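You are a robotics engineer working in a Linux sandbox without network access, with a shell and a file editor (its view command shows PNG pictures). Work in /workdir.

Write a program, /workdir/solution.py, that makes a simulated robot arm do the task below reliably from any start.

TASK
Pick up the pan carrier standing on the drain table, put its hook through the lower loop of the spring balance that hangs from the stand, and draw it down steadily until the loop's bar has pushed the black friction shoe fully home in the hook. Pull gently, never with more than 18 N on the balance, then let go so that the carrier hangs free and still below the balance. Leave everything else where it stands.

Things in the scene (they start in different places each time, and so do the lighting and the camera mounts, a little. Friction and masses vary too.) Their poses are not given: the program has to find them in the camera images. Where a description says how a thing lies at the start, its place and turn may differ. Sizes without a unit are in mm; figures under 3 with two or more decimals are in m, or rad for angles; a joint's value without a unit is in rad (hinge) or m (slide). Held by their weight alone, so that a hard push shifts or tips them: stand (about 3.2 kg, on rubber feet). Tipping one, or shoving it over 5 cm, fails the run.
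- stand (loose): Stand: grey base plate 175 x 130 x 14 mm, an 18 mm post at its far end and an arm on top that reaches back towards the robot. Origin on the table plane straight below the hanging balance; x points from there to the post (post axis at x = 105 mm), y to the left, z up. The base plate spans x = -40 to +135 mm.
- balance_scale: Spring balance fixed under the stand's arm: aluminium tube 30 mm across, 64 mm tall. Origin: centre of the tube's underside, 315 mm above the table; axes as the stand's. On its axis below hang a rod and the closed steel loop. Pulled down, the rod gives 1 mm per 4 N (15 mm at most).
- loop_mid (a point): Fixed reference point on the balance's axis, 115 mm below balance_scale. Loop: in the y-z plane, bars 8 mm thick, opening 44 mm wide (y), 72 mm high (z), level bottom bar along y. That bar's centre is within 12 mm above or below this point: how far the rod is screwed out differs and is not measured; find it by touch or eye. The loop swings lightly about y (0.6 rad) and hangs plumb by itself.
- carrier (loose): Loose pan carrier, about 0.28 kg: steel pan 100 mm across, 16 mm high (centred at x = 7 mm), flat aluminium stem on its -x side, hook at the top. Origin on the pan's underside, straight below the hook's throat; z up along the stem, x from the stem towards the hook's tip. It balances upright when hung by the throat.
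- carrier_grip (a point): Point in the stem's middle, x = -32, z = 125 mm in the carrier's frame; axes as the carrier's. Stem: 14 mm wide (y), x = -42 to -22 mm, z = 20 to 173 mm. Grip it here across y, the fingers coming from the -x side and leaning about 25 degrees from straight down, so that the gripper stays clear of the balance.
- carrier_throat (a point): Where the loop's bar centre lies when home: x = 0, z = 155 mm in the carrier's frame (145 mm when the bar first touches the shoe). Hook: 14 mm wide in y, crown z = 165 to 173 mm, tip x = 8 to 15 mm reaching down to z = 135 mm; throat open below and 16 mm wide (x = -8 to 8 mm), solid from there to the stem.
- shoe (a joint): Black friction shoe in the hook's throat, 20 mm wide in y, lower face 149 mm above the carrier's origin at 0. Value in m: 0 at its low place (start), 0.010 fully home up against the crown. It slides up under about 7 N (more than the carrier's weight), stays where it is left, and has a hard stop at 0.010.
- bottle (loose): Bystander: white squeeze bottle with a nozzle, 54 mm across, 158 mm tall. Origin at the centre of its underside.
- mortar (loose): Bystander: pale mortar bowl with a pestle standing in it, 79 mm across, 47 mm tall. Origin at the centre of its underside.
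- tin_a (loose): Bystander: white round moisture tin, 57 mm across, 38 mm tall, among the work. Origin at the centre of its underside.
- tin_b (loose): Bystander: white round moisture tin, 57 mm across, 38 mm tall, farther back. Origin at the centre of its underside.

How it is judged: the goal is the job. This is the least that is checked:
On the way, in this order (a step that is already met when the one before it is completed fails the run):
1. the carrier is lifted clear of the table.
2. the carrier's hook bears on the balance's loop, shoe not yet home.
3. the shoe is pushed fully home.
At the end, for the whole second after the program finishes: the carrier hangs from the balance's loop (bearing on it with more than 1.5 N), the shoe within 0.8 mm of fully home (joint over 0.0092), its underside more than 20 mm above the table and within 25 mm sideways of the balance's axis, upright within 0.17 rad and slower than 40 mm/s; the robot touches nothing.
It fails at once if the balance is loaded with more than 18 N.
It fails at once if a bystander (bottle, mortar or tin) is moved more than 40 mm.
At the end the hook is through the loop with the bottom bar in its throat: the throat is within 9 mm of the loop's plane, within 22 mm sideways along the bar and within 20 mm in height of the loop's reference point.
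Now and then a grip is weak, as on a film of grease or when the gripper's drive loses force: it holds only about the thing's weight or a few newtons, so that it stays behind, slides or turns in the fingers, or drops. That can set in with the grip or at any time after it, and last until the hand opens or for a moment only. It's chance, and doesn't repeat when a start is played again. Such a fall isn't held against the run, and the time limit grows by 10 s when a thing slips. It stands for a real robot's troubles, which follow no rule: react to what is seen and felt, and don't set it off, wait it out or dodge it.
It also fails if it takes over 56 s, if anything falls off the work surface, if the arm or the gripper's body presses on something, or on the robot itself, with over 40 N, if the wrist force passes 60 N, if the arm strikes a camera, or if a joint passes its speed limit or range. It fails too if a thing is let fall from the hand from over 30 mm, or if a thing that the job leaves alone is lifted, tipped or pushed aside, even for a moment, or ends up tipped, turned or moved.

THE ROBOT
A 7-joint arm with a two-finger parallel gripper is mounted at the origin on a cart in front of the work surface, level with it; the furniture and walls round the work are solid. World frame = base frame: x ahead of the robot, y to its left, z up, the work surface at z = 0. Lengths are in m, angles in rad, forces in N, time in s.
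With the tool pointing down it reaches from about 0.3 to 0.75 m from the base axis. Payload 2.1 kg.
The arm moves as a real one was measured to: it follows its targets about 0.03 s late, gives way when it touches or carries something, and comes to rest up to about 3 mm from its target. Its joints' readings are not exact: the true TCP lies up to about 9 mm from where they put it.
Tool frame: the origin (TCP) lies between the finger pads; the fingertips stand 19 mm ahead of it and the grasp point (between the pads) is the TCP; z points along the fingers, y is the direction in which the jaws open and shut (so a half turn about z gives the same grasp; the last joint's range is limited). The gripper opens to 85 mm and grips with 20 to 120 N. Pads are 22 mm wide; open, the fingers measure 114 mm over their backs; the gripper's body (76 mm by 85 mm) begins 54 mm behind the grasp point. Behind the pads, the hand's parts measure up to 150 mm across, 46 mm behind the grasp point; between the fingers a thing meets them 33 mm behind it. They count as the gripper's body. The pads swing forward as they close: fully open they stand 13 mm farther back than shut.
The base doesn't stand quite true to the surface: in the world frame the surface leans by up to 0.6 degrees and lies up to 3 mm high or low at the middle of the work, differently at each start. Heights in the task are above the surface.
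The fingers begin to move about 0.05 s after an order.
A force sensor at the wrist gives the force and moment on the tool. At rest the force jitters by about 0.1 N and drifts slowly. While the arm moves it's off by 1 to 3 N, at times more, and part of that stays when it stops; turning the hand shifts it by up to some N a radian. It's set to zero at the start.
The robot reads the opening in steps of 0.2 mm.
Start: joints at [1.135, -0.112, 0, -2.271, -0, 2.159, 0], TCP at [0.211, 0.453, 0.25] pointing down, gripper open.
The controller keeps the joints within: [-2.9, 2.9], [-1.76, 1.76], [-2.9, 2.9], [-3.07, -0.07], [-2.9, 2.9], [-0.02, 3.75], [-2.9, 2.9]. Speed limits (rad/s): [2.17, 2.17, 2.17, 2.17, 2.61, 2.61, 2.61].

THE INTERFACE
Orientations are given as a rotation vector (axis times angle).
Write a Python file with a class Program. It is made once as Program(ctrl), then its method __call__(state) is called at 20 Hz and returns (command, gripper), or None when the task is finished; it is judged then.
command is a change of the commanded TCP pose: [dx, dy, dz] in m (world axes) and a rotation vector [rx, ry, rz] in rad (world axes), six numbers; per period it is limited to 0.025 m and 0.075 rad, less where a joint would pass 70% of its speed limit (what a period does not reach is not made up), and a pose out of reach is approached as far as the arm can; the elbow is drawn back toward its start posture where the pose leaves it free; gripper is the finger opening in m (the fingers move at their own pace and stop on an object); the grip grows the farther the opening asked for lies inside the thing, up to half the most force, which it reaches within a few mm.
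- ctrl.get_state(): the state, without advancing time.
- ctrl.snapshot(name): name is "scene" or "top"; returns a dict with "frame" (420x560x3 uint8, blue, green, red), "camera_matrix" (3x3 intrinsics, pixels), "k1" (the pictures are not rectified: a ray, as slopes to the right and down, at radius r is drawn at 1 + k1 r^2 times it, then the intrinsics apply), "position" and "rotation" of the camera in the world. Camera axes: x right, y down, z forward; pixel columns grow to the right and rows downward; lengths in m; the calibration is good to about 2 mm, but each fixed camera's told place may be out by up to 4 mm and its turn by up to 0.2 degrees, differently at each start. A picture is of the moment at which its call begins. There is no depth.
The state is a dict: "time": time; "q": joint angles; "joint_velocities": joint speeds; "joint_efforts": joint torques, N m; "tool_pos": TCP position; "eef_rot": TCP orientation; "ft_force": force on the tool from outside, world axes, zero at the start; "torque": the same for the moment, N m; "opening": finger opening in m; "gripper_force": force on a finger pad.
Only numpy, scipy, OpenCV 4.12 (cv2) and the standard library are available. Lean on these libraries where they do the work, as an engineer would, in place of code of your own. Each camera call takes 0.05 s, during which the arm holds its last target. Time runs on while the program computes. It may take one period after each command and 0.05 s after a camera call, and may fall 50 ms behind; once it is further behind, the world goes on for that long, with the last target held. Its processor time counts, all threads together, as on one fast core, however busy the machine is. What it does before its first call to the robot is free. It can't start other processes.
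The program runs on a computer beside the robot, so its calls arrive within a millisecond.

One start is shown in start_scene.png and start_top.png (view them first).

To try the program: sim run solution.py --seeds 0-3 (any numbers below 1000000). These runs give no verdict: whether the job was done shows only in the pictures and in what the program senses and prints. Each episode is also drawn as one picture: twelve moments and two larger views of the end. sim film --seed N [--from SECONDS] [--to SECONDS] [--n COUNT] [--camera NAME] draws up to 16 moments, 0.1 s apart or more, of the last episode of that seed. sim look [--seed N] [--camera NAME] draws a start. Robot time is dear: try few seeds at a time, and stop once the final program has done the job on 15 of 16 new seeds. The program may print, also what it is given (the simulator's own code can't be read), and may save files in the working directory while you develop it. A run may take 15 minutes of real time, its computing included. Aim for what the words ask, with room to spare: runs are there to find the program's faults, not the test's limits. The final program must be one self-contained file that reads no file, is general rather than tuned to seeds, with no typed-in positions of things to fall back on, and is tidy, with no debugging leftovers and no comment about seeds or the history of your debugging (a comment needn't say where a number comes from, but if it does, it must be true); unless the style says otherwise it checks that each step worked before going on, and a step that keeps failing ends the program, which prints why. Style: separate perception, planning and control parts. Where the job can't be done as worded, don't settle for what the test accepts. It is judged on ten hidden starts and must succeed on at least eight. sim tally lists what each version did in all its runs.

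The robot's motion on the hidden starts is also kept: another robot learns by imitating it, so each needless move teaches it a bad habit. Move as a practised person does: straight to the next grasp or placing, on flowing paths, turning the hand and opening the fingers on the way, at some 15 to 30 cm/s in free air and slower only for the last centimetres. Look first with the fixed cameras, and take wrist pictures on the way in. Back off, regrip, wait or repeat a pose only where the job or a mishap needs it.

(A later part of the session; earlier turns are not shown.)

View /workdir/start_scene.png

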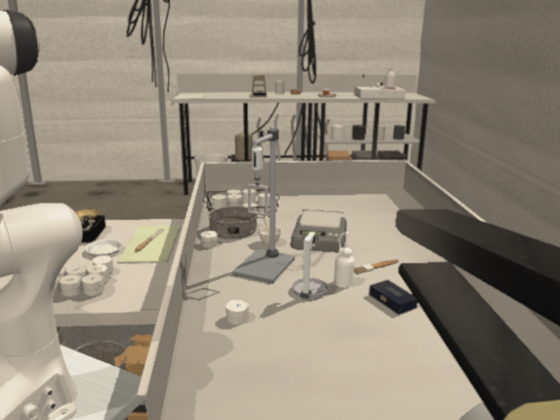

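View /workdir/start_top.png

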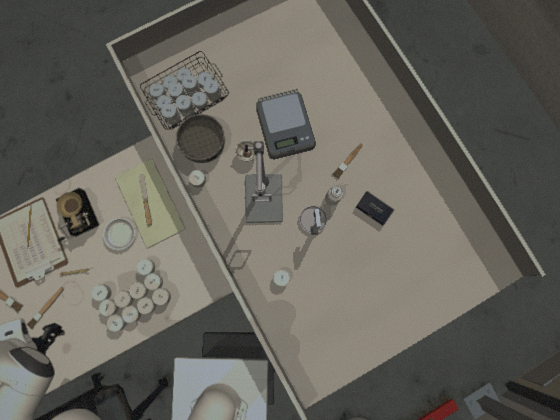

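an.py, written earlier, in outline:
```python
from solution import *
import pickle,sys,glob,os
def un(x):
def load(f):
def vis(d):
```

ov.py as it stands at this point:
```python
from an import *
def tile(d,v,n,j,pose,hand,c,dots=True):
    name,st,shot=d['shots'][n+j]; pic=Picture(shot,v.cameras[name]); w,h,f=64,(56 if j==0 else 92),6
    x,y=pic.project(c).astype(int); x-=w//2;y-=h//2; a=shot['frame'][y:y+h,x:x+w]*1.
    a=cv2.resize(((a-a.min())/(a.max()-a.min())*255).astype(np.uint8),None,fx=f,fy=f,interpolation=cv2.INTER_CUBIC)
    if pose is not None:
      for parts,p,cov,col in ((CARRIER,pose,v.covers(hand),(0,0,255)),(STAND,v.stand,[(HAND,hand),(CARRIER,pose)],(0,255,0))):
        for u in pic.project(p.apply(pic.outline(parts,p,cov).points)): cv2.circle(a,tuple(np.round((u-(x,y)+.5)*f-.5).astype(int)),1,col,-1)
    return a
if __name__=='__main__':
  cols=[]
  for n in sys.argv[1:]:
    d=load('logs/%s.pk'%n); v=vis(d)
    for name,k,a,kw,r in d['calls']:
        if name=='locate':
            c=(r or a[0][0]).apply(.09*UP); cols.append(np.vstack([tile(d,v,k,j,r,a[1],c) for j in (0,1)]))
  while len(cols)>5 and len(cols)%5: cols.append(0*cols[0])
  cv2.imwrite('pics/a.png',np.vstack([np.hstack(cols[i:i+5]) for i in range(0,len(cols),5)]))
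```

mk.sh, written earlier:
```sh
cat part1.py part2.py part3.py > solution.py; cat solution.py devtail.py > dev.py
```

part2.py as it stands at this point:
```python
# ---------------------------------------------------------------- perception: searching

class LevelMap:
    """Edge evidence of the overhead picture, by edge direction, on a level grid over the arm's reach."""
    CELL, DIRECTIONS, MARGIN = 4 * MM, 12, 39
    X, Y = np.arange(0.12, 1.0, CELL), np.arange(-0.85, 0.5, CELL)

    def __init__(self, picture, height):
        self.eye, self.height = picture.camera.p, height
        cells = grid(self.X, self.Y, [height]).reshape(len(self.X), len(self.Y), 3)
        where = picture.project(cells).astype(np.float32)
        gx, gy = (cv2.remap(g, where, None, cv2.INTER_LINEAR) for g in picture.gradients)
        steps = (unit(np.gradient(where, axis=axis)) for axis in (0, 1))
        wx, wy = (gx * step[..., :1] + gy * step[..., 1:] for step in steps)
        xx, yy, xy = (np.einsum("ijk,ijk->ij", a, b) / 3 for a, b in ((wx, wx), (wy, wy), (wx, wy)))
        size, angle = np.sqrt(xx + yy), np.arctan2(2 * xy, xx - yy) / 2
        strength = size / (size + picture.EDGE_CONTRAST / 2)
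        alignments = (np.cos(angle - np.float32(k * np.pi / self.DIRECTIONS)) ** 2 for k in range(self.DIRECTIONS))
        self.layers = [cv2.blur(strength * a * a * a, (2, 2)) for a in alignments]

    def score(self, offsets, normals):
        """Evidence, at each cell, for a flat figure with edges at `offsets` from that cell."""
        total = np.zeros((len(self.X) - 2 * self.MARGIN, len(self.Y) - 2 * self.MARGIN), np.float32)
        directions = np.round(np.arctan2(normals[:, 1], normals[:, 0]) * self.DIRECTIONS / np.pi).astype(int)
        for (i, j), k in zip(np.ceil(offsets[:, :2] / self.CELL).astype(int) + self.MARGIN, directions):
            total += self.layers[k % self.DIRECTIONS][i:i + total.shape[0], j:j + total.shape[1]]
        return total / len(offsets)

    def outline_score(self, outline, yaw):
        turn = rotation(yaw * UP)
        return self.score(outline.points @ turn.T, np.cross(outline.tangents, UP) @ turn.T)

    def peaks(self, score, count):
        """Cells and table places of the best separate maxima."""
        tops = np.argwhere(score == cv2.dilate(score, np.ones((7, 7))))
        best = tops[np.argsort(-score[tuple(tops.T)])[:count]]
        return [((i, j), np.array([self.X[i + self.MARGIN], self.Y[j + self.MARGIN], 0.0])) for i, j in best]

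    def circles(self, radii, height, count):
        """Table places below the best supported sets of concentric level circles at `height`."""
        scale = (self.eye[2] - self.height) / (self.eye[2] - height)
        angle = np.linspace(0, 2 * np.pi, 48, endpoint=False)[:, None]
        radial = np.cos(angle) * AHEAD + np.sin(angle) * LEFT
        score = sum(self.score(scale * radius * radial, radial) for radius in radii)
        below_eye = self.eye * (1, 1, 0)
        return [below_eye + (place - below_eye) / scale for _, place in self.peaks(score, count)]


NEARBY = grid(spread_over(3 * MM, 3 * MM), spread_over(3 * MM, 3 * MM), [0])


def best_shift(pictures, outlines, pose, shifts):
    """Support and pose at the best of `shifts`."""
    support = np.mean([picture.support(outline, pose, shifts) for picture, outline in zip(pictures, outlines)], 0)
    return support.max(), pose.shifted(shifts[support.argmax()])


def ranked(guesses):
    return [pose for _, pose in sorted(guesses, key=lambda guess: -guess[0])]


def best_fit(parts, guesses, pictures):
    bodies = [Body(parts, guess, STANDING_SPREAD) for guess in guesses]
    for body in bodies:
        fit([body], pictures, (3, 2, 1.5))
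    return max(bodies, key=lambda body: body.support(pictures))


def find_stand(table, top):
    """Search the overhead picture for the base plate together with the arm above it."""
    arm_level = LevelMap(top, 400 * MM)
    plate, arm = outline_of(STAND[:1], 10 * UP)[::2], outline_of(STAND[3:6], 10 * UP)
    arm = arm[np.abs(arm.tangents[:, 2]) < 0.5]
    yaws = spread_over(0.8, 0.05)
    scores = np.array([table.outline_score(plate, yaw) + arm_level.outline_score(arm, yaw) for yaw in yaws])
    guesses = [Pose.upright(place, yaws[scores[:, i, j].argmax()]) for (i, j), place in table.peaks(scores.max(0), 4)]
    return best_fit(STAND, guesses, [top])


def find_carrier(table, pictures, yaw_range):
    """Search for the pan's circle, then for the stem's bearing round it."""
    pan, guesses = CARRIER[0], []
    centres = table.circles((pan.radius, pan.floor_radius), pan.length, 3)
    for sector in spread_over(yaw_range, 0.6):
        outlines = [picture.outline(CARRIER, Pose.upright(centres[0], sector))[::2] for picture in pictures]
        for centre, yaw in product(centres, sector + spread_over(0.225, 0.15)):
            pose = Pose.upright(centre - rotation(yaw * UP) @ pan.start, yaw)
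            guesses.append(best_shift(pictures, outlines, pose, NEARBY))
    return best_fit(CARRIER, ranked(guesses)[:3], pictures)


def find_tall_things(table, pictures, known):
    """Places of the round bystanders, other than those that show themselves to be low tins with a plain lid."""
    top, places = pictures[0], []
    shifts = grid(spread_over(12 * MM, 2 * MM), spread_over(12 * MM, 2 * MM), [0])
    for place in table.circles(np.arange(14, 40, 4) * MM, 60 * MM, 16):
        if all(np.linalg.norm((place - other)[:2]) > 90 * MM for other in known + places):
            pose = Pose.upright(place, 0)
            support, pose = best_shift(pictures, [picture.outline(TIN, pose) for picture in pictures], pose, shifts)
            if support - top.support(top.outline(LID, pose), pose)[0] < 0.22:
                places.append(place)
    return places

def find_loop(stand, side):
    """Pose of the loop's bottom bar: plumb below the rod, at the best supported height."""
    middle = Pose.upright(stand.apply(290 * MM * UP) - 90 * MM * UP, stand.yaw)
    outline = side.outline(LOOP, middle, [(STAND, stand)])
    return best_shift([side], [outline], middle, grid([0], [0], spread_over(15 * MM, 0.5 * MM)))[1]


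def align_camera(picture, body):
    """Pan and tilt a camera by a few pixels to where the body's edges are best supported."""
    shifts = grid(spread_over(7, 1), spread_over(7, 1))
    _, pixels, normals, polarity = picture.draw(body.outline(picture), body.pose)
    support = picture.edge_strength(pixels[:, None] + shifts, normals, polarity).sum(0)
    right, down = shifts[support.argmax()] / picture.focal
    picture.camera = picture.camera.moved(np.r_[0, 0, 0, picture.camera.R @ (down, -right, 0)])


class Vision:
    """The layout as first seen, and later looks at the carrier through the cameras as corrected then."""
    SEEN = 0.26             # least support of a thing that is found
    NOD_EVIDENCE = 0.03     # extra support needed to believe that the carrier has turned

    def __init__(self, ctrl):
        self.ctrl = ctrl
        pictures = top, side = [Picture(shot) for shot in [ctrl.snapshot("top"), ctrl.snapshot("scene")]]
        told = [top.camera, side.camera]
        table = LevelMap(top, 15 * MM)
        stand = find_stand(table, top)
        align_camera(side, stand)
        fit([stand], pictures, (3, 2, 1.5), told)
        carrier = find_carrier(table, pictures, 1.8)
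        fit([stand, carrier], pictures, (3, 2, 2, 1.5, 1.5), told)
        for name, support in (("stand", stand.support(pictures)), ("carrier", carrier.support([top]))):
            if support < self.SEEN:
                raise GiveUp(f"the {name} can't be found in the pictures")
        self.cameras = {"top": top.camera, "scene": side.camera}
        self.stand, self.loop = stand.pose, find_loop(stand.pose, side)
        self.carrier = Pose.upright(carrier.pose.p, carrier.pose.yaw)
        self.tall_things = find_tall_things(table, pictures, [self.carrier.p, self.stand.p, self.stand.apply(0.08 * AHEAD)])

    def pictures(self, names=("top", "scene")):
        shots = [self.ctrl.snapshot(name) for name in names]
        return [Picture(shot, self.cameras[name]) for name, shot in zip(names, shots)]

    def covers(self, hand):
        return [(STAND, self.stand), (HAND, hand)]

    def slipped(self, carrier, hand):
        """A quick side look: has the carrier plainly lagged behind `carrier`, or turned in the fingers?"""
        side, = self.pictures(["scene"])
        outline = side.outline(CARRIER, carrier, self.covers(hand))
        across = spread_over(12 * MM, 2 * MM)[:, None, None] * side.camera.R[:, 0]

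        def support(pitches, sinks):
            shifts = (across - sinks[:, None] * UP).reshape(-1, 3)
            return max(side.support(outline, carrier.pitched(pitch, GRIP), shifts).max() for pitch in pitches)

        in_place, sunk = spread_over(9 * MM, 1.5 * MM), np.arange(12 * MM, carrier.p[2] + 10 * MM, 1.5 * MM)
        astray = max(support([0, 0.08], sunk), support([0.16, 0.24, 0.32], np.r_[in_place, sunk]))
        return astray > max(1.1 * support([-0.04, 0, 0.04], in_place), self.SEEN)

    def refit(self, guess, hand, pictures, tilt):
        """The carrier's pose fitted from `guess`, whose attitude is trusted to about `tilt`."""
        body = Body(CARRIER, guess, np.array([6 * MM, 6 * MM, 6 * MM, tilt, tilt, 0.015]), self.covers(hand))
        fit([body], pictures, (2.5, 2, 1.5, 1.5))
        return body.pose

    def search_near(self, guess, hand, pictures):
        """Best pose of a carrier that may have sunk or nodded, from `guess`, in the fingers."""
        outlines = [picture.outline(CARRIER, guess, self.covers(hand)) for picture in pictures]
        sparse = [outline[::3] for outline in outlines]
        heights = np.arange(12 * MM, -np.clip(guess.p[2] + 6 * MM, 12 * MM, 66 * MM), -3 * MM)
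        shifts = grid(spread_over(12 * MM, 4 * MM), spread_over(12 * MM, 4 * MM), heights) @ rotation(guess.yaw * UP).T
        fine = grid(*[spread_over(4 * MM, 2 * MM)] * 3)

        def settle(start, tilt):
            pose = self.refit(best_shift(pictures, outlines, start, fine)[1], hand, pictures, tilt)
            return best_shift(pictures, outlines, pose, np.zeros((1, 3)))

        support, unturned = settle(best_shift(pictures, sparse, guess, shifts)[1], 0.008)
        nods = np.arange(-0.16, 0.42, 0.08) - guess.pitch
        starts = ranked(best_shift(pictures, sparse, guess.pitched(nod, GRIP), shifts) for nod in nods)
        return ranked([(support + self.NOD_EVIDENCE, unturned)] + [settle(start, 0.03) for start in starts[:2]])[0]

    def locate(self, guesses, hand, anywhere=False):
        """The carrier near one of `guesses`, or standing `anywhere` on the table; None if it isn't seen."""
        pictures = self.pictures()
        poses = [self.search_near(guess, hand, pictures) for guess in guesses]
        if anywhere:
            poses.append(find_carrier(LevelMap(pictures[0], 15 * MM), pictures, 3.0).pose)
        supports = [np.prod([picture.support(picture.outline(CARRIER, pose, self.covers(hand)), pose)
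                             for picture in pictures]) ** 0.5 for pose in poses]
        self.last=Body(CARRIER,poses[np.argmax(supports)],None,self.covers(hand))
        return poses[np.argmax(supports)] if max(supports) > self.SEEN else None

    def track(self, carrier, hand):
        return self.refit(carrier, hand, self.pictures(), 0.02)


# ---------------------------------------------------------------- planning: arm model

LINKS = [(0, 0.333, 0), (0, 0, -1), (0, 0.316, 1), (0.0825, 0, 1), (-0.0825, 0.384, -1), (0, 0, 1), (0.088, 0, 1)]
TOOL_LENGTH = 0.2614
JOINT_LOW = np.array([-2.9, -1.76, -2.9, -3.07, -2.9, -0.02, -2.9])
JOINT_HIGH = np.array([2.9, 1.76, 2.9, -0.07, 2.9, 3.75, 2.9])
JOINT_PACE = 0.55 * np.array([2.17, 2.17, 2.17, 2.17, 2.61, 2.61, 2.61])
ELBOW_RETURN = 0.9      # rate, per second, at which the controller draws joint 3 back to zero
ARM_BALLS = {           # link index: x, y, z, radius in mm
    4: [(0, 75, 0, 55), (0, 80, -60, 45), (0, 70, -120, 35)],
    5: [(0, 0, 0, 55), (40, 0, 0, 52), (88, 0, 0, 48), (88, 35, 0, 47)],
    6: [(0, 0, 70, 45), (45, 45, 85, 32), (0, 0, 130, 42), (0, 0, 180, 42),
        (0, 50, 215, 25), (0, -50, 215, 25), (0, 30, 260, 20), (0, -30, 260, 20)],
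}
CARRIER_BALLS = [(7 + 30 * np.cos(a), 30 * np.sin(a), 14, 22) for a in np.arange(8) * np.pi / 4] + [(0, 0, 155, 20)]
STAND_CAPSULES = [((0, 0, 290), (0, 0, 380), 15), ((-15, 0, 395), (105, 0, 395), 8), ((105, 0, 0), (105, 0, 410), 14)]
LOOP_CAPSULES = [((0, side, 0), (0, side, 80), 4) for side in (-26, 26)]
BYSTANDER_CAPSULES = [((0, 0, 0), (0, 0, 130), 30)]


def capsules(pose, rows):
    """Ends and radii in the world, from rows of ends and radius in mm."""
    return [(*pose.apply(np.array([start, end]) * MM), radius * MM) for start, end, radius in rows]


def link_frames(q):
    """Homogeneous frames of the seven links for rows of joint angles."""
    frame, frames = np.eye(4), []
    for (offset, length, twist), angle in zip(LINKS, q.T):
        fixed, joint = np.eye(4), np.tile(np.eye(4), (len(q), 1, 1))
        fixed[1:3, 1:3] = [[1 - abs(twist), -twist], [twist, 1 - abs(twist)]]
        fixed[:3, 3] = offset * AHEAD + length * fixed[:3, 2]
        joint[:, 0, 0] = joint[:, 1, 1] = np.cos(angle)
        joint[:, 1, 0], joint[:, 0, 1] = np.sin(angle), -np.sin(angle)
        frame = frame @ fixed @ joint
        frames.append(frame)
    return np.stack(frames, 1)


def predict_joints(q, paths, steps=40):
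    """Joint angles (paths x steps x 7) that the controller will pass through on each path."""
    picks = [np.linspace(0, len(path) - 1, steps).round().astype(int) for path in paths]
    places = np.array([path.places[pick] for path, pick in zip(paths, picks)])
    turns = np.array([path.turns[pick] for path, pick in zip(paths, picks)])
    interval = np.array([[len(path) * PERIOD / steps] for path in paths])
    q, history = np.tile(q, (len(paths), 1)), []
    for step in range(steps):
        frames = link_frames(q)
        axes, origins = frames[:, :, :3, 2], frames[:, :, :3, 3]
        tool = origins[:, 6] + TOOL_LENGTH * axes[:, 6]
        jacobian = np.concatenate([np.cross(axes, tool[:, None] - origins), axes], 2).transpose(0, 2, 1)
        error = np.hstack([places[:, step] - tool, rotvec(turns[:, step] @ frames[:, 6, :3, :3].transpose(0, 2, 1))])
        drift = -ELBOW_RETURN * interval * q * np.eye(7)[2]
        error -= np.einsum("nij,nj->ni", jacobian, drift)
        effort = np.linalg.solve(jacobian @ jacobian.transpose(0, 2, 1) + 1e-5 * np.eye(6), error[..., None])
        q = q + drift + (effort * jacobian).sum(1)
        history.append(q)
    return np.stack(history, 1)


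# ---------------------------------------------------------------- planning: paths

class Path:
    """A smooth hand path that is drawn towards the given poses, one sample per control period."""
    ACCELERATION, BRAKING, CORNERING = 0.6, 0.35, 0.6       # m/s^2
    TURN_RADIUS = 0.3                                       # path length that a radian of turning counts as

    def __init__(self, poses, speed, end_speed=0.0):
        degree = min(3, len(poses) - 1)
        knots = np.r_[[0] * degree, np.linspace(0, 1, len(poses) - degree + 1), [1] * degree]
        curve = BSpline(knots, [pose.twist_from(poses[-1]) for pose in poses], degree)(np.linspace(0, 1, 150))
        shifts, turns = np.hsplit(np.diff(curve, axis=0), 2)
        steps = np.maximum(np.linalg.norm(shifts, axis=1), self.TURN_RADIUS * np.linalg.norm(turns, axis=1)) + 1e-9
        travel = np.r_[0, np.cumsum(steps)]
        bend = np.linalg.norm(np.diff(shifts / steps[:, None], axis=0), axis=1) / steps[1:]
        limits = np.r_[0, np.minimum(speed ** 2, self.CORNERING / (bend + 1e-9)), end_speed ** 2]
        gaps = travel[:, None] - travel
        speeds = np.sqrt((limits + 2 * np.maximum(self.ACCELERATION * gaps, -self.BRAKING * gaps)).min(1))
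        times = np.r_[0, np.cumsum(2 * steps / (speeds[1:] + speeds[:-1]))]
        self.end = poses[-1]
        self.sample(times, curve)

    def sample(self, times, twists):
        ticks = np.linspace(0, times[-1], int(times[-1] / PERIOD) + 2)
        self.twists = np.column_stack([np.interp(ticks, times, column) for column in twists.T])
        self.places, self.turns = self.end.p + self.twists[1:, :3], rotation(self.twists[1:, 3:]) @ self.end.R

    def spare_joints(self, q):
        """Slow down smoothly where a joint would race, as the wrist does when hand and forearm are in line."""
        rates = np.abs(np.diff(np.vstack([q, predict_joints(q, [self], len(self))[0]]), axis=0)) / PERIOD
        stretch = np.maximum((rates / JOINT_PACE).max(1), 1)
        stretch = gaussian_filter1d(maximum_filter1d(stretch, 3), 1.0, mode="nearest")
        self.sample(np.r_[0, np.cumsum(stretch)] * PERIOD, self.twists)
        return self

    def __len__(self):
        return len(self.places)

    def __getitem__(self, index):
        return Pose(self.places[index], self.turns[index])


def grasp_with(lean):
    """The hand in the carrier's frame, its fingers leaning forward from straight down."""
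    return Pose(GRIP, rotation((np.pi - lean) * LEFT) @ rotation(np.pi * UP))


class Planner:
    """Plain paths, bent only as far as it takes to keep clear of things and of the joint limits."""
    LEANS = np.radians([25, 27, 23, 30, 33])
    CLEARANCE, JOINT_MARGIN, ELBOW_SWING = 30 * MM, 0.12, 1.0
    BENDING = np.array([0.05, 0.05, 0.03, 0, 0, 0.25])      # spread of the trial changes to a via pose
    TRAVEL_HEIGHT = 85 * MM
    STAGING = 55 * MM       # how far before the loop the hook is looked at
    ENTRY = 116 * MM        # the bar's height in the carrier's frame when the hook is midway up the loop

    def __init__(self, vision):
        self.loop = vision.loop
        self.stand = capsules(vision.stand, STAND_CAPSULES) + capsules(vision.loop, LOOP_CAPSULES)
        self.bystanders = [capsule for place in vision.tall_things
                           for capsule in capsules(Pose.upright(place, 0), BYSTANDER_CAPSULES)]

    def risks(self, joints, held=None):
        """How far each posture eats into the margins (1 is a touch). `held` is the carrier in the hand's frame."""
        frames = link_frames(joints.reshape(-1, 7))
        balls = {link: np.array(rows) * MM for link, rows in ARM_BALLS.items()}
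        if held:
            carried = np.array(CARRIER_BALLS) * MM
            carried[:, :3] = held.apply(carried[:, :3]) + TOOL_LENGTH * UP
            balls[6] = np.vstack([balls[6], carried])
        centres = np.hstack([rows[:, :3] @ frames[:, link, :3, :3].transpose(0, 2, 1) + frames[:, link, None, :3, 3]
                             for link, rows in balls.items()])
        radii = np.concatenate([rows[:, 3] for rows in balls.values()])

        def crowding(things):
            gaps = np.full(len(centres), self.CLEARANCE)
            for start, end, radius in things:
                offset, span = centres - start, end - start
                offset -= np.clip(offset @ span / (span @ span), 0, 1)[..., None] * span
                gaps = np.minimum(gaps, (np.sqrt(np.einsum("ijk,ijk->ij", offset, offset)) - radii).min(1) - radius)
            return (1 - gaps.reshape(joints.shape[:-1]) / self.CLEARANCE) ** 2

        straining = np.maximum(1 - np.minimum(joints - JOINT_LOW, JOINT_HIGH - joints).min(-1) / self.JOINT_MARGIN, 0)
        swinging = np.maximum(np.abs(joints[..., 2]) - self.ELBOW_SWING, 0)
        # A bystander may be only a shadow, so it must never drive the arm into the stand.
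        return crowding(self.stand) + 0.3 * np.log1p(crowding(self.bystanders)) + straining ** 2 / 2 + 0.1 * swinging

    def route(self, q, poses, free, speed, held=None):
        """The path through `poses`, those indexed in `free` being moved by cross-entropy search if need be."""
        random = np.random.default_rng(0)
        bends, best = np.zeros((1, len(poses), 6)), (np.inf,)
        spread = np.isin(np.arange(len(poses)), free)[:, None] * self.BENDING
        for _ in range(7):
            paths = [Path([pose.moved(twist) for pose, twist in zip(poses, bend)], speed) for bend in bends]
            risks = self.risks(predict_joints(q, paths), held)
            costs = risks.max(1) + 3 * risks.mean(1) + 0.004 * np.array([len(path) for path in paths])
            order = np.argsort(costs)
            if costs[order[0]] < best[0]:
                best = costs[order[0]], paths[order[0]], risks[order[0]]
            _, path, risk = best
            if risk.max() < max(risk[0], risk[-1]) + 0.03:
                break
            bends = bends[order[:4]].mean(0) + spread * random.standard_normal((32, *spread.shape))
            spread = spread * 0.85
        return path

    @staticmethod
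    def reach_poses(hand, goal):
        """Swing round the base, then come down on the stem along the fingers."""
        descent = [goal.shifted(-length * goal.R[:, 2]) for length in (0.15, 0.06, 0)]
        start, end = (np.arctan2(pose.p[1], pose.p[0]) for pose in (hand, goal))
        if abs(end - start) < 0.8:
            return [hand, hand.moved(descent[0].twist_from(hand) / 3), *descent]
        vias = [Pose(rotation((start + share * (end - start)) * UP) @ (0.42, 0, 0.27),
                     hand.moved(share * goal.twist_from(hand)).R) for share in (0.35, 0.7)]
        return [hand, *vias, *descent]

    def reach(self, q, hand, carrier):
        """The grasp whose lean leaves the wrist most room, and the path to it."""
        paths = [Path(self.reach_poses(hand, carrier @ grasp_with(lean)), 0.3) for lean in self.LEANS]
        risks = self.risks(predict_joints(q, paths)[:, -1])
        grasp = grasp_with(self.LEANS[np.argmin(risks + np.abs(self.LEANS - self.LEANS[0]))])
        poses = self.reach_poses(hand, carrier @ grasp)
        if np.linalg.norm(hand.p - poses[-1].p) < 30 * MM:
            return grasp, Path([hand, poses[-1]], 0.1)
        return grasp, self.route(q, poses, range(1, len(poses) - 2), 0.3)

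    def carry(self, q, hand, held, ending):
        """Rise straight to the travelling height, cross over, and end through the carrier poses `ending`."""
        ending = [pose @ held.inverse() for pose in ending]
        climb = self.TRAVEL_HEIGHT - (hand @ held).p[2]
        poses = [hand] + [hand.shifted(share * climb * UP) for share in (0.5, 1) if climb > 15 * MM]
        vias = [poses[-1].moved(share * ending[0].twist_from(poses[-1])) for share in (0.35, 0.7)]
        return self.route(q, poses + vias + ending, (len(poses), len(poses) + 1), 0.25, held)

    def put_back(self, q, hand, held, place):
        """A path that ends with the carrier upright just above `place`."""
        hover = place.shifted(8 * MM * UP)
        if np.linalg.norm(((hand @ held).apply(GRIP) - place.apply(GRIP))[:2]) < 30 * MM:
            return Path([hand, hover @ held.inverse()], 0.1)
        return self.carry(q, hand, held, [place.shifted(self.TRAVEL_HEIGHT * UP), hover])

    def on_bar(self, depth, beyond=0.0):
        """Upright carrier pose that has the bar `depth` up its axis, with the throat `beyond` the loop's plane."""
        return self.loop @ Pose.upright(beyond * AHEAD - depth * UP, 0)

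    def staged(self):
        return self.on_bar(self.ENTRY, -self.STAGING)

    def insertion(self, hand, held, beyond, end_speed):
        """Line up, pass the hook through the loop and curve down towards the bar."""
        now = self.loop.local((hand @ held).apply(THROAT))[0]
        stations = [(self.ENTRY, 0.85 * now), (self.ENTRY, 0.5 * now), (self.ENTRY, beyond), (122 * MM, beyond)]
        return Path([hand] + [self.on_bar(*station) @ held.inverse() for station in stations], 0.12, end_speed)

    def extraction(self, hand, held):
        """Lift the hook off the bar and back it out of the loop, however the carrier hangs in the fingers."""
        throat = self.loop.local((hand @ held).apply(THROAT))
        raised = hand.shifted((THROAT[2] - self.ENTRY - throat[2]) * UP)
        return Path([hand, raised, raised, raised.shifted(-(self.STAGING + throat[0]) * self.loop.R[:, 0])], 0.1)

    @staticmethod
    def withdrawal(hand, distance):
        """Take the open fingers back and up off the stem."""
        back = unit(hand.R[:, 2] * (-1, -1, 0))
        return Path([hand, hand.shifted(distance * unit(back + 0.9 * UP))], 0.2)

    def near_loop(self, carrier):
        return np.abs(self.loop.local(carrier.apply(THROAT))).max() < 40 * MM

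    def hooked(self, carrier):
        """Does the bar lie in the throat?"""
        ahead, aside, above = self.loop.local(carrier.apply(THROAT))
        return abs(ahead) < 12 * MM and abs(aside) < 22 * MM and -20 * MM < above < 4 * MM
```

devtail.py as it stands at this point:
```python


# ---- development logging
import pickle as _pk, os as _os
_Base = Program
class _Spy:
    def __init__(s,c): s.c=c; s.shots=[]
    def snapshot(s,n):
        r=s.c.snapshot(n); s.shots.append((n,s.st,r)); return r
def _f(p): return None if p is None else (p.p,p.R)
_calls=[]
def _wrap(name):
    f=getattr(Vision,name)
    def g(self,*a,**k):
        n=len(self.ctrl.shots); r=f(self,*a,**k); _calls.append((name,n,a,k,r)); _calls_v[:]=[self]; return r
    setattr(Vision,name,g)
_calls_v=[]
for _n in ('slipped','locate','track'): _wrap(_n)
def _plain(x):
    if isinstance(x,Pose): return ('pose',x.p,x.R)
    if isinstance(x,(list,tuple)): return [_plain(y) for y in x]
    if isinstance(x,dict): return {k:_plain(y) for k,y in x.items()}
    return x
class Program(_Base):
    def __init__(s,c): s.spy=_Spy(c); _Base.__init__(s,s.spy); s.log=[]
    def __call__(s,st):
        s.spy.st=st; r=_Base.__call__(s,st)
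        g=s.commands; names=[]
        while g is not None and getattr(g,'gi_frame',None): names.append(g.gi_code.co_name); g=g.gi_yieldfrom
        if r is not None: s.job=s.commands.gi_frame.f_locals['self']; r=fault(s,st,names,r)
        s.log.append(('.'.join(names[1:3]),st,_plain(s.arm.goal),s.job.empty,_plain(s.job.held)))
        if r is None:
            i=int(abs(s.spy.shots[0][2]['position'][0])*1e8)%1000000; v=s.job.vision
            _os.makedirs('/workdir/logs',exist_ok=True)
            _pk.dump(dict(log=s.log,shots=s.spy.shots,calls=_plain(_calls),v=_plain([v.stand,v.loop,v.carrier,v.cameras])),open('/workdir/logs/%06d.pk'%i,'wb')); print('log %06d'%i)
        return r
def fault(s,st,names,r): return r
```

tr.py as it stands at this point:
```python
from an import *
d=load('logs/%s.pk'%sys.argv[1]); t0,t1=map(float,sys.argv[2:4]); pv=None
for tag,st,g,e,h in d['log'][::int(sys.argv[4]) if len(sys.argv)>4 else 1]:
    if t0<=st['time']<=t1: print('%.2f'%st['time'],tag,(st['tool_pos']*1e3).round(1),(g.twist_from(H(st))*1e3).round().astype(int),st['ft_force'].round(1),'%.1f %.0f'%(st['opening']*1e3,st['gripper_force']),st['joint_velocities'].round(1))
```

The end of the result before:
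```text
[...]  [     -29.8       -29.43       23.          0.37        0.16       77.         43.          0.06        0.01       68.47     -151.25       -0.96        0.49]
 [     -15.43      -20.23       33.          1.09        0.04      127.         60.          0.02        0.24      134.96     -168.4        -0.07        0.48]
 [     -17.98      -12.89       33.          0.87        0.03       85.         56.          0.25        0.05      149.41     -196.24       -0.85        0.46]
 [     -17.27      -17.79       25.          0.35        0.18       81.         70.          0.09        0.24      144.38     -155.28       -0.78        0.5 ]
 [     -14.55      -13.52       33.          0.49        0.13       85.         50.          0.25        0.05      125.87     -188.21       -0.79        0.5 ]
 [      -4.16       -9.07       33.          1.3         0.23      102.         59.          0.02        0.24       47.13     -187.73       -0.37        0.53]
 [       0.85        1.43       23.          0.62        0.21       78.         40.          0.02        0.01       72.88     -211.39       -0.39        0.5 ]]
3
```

```bash
cd /workdir; python3 - <<'E'
s=open('part2.py').read()
s=s.replace("ELBOW_RETURN = 0.9 ","ELBOW_RETURN = 0.95").replace("0.12, 1.0\n","0.12, 0.9\n").replace("0.1 * swinging","0.25 * swinging")
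s=s.replace("    LEANS = np.radians([25, 27, 23, 30, 33])\n","    LEANS = np.radians([25, 27, 30, 33, 36, 23, 20])\n    LEAN_COSTS = np.array([0, 0.03, 0.08, 0.14, 0.2, 0.06, 0.3])     # a steeper hand passes nearer the balance\n").replace("risks + np.abs(self.LEANS - self.LEANS[0])","risks + self.LEAN_COSTS")
s=s.replace("            spread = spread * 0.85\n","            spread = spread * 0.85\n        if risk.max() > 2.5:\n            raise GiveUp(\"the arm has no clear path past the stand\")\n")
open('part2.py','w').write(s)
s=open('devtail.py').read()
s=s.replace("s.spy.st=st; r=_Base.__call__(s,st)","""s.spy.st=st
        if getattr(s,'weak',0)==1: st=dict(st,gripper_force=60. if st['opening']>.008 else st['gripper_force'],real=st['gripper_force'])
        try: r=_Base.__call__(s,st)
        except Exception:
            import traceback; traceback.print_exc(); r=None""")
open('devtail.py','w').write(s)
E
cat > mkf.sh <<'E'
# usage: mkf.sh name 'condition' slack
cat dev.py > $1.py; cat >> $1.py <<F
def fault(s,st,names,r):
    tag='.'.join(names[1:3]); s.n=getattr(s,'n',0)+1 if tag==getattr(s,'tag',None) else 0; s.tag=tag
    if not getattr(s,'weak',0) and ($2): s.weak=1; s.w=st['opening']; print('inject',round(st['time'],2))
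    if getattr(s,'weak',0)==1:
        if r[1]>0.02: s.weak=2
        else: return r[0], s.w+$3
    return r
F
E
sh mk.sh; sh mkf.sh fa "tag=='carry.follow'" 0.0005; sh mkf.sh fb "tag=='carry.follow' and s.n>20" -0.00005;  sh mkf.sh fc "tag=='hook_on.draw_down' and st['ft_force'][2]>3" -0.00005
sim run dev.py --seeds 14 | grep -v drawn;  sim run fa.py --seeds 9; sim run fb.py --seeds 4; sim run fc.py --seeds 5; python3 an.py 4
```

```text
seed 14: ran (18.37 s, 1.18 s of it while the program computed)
  peaks (forces smoothed over 0.04 s; joint_speed as a share of its limit): {'wrist_N': 18.38, 'joint_speed': 0.54}
  printed:
    3.8 s: the hand ran into something
    4.4 s: the hand ran into something
    The carrier hangs from the balance with its shoe home.
    log 334906
1 run
seed 9: ran (14.77 s, 0.62 s of it while the program computed)
  peaks (forces smoothed over 0.04 s; joint_speed as a share of its limit): {'wrist_N': 9.19, 'joint_speed': 0.52}
  printed:
    inject 4.92
    The carrier hangs from the balance with its shoe home.
    log 660148
seed 9 drawn, picture: /workdir/pics/film_30_9.png
1 run
seed 4: ran (14.53 s, 0.63 s of it while the program computed)
  peaks (forces smoothed over 0.04 s; joint_speed as a share of its limit): {'wrist_N': 8.96, 'joint_speed': 0.5}
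  printed:
    inject 5.88
    The carrier hangs from the balance with its shoe home.
    log 505518
seed 4 drawn, picture: /workdir/pics/film_31_4.png
1 run
seed 5: ran (14.87 s, 0.57 s of it while the program computed)
  peaks (forces smoothed over 0.04 s; joint_speed as a share of its limit): {'wrist_N': 9.14, 'joint_speed': 0.43}
  printed:
    inject 9.42
    The carrier hangs from the balance with its shoe home.
    log 042247
seed 5 drawn, picture: /workdir/pics/film_32_5.png
1 run
334906 T17.0 spd 0.54 j5@3.3 q4 -2.80 wt -2.0 | d[ 4.1 -8.   1.9] p0.004 s0.46,0.43 | d[ -7.5 -17.2   2.5] p-0.002 s0.34,0.35 | d[ -1.2 -19.5   0.9] p-0.003 s0.49,0.49 | d[5.  7.  1.1] p-0.059 s0.43,0.27 | d[-0.3  0.3 -3.9] p-0.001 s0.33,0.29 | touch 145.5 plateau 7.8 end 13.5 max 12.7 | v [18 10 24]
660148 T13.4 spd 0.52 j5@3.3 q4 -2.78 wt -2.5 | d[-4.6  2.5 -0.5] p-0.001 s0.42,0.42 | d[ 9.7 -0.2 -1. ] p0.075 s0.43,0.47 | touch 148.0 plateau 7.9 end 13.3 max 12.8 | v [5 3 6]
505518 T13.1 spd 0.50 j5@3.6 q4 -2.77 wt -2.2 | d[-2.4  3.9  2. ] p0.005 s0.55,0.42 | d[ 3.6 -1.1 -4.6] p0.007 s0.36,0.33 | touch 144.7 plateau 8.0 end 13.6 max 12.7 | v [3 4 2]
042247 T13.5 spd 0.43 j2@3.6 q4 -2.79 wt -2.5 | d[-0.8  1.7 -0.2] p0.006 s0.36,0.44 | d[-0.5  0.4 -3.9] p0.001 s0.36,0.37 | touch 148.1 plateau 7.8 end 13.7 max 12.7 | v [7 9 8]
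```

```bash
cd /workdir; python3 tr.py 334906 3.0 6.5 | sed 's/  */ /g'; sim film --seed 14 --from 3.4 --to 5.0 --n 8 --camera scene; python3 - <<'E'
import sys; sys.argv=['']
from an import *
for n in ('660148','505518'):
    d=load('logs/%s.pk'%n); print([(round(l[1]['real']),round(l[1]['opening']*1e3,1)) for l in d['log'] if 'real' in l[1]][:12])
E
python3 ov.py 334906 660148
```

View /workdir/pics/a.png

```text
3.03 pick_up.follow [ 478.9 -181.3 241.7] [ 6 -22 -2 7 -10 -15] [-0.5 0.1 -0.8] 56.0 0 [ 0.1 0.6 -0.5 0.4 0.8 0.2 -0.9]
3.08 pick_up.follow [ 482.5 -195.9 240.3] [ 6 -22 -2 7 -10 -14] [-0.4 -0.1 -0.4] 56.0 0 [ 0.2 0.6 -0.6 0.4 0.9 0.2 -1. ]
3.13 pick_up.follow [ 485.8 -210.2 238.7] [ 5 -22 -3 6 -10 -13] [0.6 0.4 0.2] 56.0 0 [ 0.2 0.6 -0.6 0.4 1. 0.2 -1. ]
3.18 pick_up.follow [ 488.8 -224.2 236.9] [ 4 -22 -4 5 -10 -12] [1.1 1.1 0.2] 56.0 0 [ 0.3 0.6 -0.6 0.4 1.1 0.2 -1.1]
3.23 pick_up.follow [ 491.2 -238.3 234.7] [ 2 -22 -4 4 -10 -11] [ 0.1 1. -0.2] 56.0 0 [ 0.3 0.6 -0.6 0.4 1.2 0.1 -1.2]
3.28 pick_up.follow [ 492.8 -252.2 232.1] [ 0 -21 -5 3 -9 -10] [1.1 0.4 0.5] 56.0 0 [ 0.2 0.6 -0.6 0.4 1.4 0.1 -1.3]
3.33 pick_up.follow [ 493.4 -265.8 229. ] [ -2 -19 -5 3 -9 -9] [ 0.7 -0.3 1.1] 56.0 0 [ 0.1 0.6 -0.5 0.4 1.4 0.1 -1.4]
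3.38 pick_up.follow [ 492.9 -278.5 225.6] [ -4 -18 -5 3 -9 -8] [ 0.8 0.9 -0.1] 56.0 0 [ 0. 0.6 -0.4 0.3 1.4 0. -1.4]
3.43 pick_up.follow [ 491.3 -290. 222. ] [ -5 -17 -6 2 -8 -8] [0.9 0.6 0.7] 56.0 0 [-0. 0.5 -0.3 0.3 1.4 -0. -1.4]
3.48 pick_up.follow [ 489. -300.5 218.2] [ -7 -17 -7 2 -6 -7] [ 1.4 -0.1 0.4] 56.0 0 [-0.1 0.5 -0.2 0.2 1.4 -0. -1.4]
3.53 pick_up.follow [ 485.6 -310.7 213.8] [ -9 -17 -9 2 -4 -7] [1.5 0.4 0.7] 56.0 0 [-0.3 0.5 -0. 0.2 1.4 -0. -1.4]
3.58 pick_up.follow [ 480.7 -321.1 208.5] [ -9 -15 -10 3 -2 -5] [1.2 0.8 0.7] 56.0 0 [-0.4 0.5 0. 0.1 1.3 -0. -1.4]
3.63 pick_up.follow [ 474.8 -331.1 202.3] [ -8 -12 -11 3 -3 -3] [-0.6 0.2 -0.7] 56.0 0 [-0.5 0.5 0.2 0.1 1.3 -0.1 -1.4]
3.68 pick_up.follow [ 468.8 -340. 195.5] [ -6 -10 -11 1 -3 -3] [-0.2 -0. -0.3] 56.0 0 [-0.6 0.5 0.3 0.1 1.2 -0.1 -1.3]
3.73 pick_up.follow [ 463.7 -347.3 188.4] [ -4 -8 -12 0 -3 -3] [-0.2 -1. 0.1] 56.0 0 [-0.7 0.5 0.4 0.1 1.2 -0.1 -1.2]
3.78 recover.halt [ 461.6 -353.6 183.3] [-2 -2 -7 2 4 -4] [-5.4 5.9 23.2] 56.0 13 [-0.6 0.3 0.5 0.3 1.2 0. -1.2]
3.83 recover.halt [ 464.1 -358.2 183.7] [-4 3 -7 6 17 -5] [-2.9 1.1 15.2] 56.0 8 [-0.5 0.2 0.4 0.2 0.5 -0.1 -0.4]
3.88 recover.halt [ 465.1 -359.7 183.6] [-5 4 -7 6 19 -5] [-3.6 0.3 16. ] 56.0 8 [-0.3 0. 0.3 0. -0. 0. 0. ]
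3.93 recover.halt [ 465.4 -359.5 183.6] [-5 4 -7 7 19 -6] [-3.8 -0.1 14.9] 56.0 7 [-0.3 -0. 0.3 -0. -0.1 0. 0.1]
3.98 recover.open [ 465.3 -359.5 183.6] [0 0 0 0 0 0] [-3. -0.6 14.1] 56.0 7 [-0.3 -0. 0.3 -0. -0.1 0. 0.1]
4.03 recover.follow [ 465.3 -359.4 183.5] [0 0 0 0 0 0] [-2.8 -0.8 14. ] 56.0 7 [-0.3 -0. 0.3 -0. -0.1 0. 0.1]
4.25 recover.follow [ 465.3 -359.3 183.5] [-2 0 2 0 0 0] [-2.2 -1.3 13.1] 56.0 7 [-0.1 -0. 0.1 -0. -0.1 0. 0. ]
4.30 recover.follow [ 465.1 -359.2 183.6] [-4 1 4 0 -1 0] [ 0.1 -1.9 10.5] 56.0 5 [-0.2 -0.1 0.2 -0. -0.2 0. 0.1]
4.35 recover.follow [ 464. -358.6 183.8] [-6 0 6 0 -3 0] [ 1.5 -1.4 7.8] 56.0 4 [-0.3 -0.2 0.2 -0.1 -0.3 0. 0.2]
4.40 recover.halt [ 461.4 -357.3 184.3] [-3 -1 6 -2 -6 0] [ 1.7 -0.4 3.7] 56.0 2 [-0.2 -0.3 0.2 -0.2 -0.5 -0. 0.3]
4.45 recover.halt [ 457.5 -355.5 184.7] [ 1 -3 6 -6 -9 0] [0.6 0.3 1.5] 56.0 1 [-0.3 -0.3 0.2 -0.3 -0.3 -0. 0.2]
4.50 recover.halt [ 454.4 -353.9 184.8] [ 4 -4 5 -10 -10 -1] [-0.8 0.6 1.6] 56.0 0 [-0.3 -0.2 0.2 -0.1 -0.1 -0. 0. ]
4.55 recover.halt [ 453.2 -353.5 184.7] [ 5 -5 6 -12 -10 -1] [-0.7 0.2 1. ] 56.0 0 [-0.3 -0. 0.3 -0. -0. 0. 0. ]
4.60 recover.open [ 453.5 -353.5 184.6] [0 0 0 0 0 0] [ 0. -0.4 1.5] 56.0 1 [-0.2 0. 0.3 0. -0. 0. 0. ]
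4.65 recover.follow [ 454.4 -353.3 184.5] [0 0 0 0 0 0] [ 0.3 -0.4 1.2] 56.0 1 [-0.2 0. 0.3 0. -0. 0. 0. ]
4.87 recover.follow [ 454.9 -353.1 184.2] [-2 0 2 0 -1 1] [-0.9 1.1 2.8] 56.0 2 [-0.1 -0. 0.1 0. -0. -0. 0. ]
4.92 recover.follow [ 454.8 -353.2 184.4] [-5 1 4 1 -1 0] [0.5 1. 0.8] 56.0 1 [-0.2 -0. 0.2 -0. -0.1 -0. 0.1]
4.97 recover.follow [ 453.9 -353.4 184.9] [-7 1 6 1 -3 1] [ 0.8 0.3 -0.8] 56.0 0 [-0.3 -0.1 0.2 -0.1 -0.3 -0. 0.2]
5.02 recover.follow [ 451.3 -353.6 186.2] [-8 2 9 2 -5 2] [ 0.9 -0. -1.5] 56.0 0 [-0.3 -0.3 0.2 -0.2 -0.4 0. 0.2]
5.07 recover.follow [ 447.5 -353.7 189.3] [-10 3 10 3 -5 2] [ 1.5 -0.4 -2.1] 56.0 0 [-0.3 -0.4 0.1 -0.3 -0.5 0. 0.3]
5.12 recover.follow [ 442.6 -353.5 194.3] [-11 3 11 4 -3 3] [ 1.8 -0.1 -0.8] 56.0 0 [-0.3 -0.6 0.1 -0.3 -0.6 -0. 0.4]
5.17 recover.follow [ 436.8 -352.4 200.8] [-12 3 10 3 1 2] [ 1.6 -0.2 -0.5] 56.0 0 [-0.3 -0.7 0.1 -0.4 -0.8 -0.1 0.4]
5.22 recover.follow [ 430.1 -350.9 207.8] [-12 3 9 1 3 1] [ 0.5 -0.2 0.1] 56.0 0 [-0.4 -0.7 0.1 -0.4 -0.8 -0.2 0.5]
5.27 recover.follow [ 422.7 -349.4 214.9] [-11 2 8 -1 4 0] [ 0.1 -0.2 -0.6] 56.0 0 [-0.4 -0.7 0.2 -0.4 -0.9 -0.2 0.5]
5.32 recover.follow [ 415.2 -348.1 221.5] [-9 2 7 -1 5 0] [-0.4 0.1 -0. ] 56.0 0 [-0.4 -0.7 0.2 -0.3 -0.8 -0.2 0.5]
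5.37 recover.follow [ 408. -347. 227.4] [-8 2 6 -2 4 0] [ 0.2 -0.3 0.3] 56.0 0 [-0.4 -0.6 0.2 -0.3 -0.7 -0.2 0.4]
5.42 recover.follow [ 401.7 -346. 232.5] [-6 1 6 -1 3 0] [-0.8 -0.3 0. ] 56.0 0 [-0.4 -0.5 0.2 -0.2 -0.6 -0.2 0.3]
5.47 recover.follow [ 396.4 -344.9 236.9] [-6 1 6 -1 2 0] [-0.8 -0.3 0.2] 56.0 0 [-0.4 -0.4 0.2 -0.2 -0.4 -0.2 0.3]
5.52 recover.follow [ 392.1 -344. 240.8] [-5 1 5 -1 1 0] [-0.2 0.4 0.1] 56.0 0 [-0.3 -0.4 0.2 -0.1 -0.4 -0.2 0.2]
5.57 recover.follow [ 388.4 -343.2 244.3] [-5 0 5 0 0 0] [ 0.7 0. -0.2] 56.0 0 [-0.3 -0.3 0.2 -0.1 -0.3 -0.2 0.2]
5.62 recover.follow [ 385.1 -342.6 247.4] [-5 0 5 0 -1 0] [ 0.3 0.3 -0.4] 56.0 0 [-0.3 -0.3 0.2 -0.1 -0.2 -0.2 0.1]
5.67 recover.follow [ 381.9 -342.3 250.3] [-4 0 4 0 -1 0] [-0. -0. -0.2] 56.0 0 [-0.3 -0.2 0.1 -0.1 -0.2 -0.2 0.1]
5.72 recover.follow [ 379. -342. 252.9] [-3 0 3 0 -1 0] [-0.2 0.1 0. ] 56.0 0 [-0.2 -0.2 0.1 -0.1 -0.1 -0.2 0. ]
5.77 recover.follow [ 376.5 -341.7 255. ] [-2 0 2 0 -1 0] [-0. 0.3 0.5] 56.0 0 [-0.2 -0.2 0.1 -0.1 -0.1 -0.1 0. ]
5.82 recover.follow [ 374.6 -341.4 256.6] [-1 0 1 0 0 0] [-0.3 -0. 0.2] 56.0 0 [-0.2 -0.1 0.1 -0. -0. -0.1 0. ]
5.87 recover.follow [ 373.5 -341.1 257.6] [ 0 0 0 -1 -1 0] [-0.5 0.4 -0. ] 56.0 0 [-0.1 -0.1 0.1 -0. -0. -0. -0. ]
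5.92 pick_up.follow [ 373.1 -340.9 258. ] [ 1 0 0 0 -1 -3] [-0.2 0.3 0.1] 56.0 0 [-0.1 -0. 0.1 -0. 0. -0. -0. ]
picture: /workdir/pics/part_0_14.png
[(64, 13.3), (63, 13.3), (35, 13.8), (13, 13.9), (13, 13.9), (13, 13.9), (13, 13.9), (13, 13.9), (13, 13.9), (13, 13.9), (13, 13.9), (13, 13.9)]
[(61, 13.3), (61, 13.3), (53, 13.4), (49, 13.4), (49, 13.4), (49, 13.4), (49, 13.4), (49, 13.4), (49, 13.4), (49, 13.4), (49, 13.4), (49, 13.4)]
```

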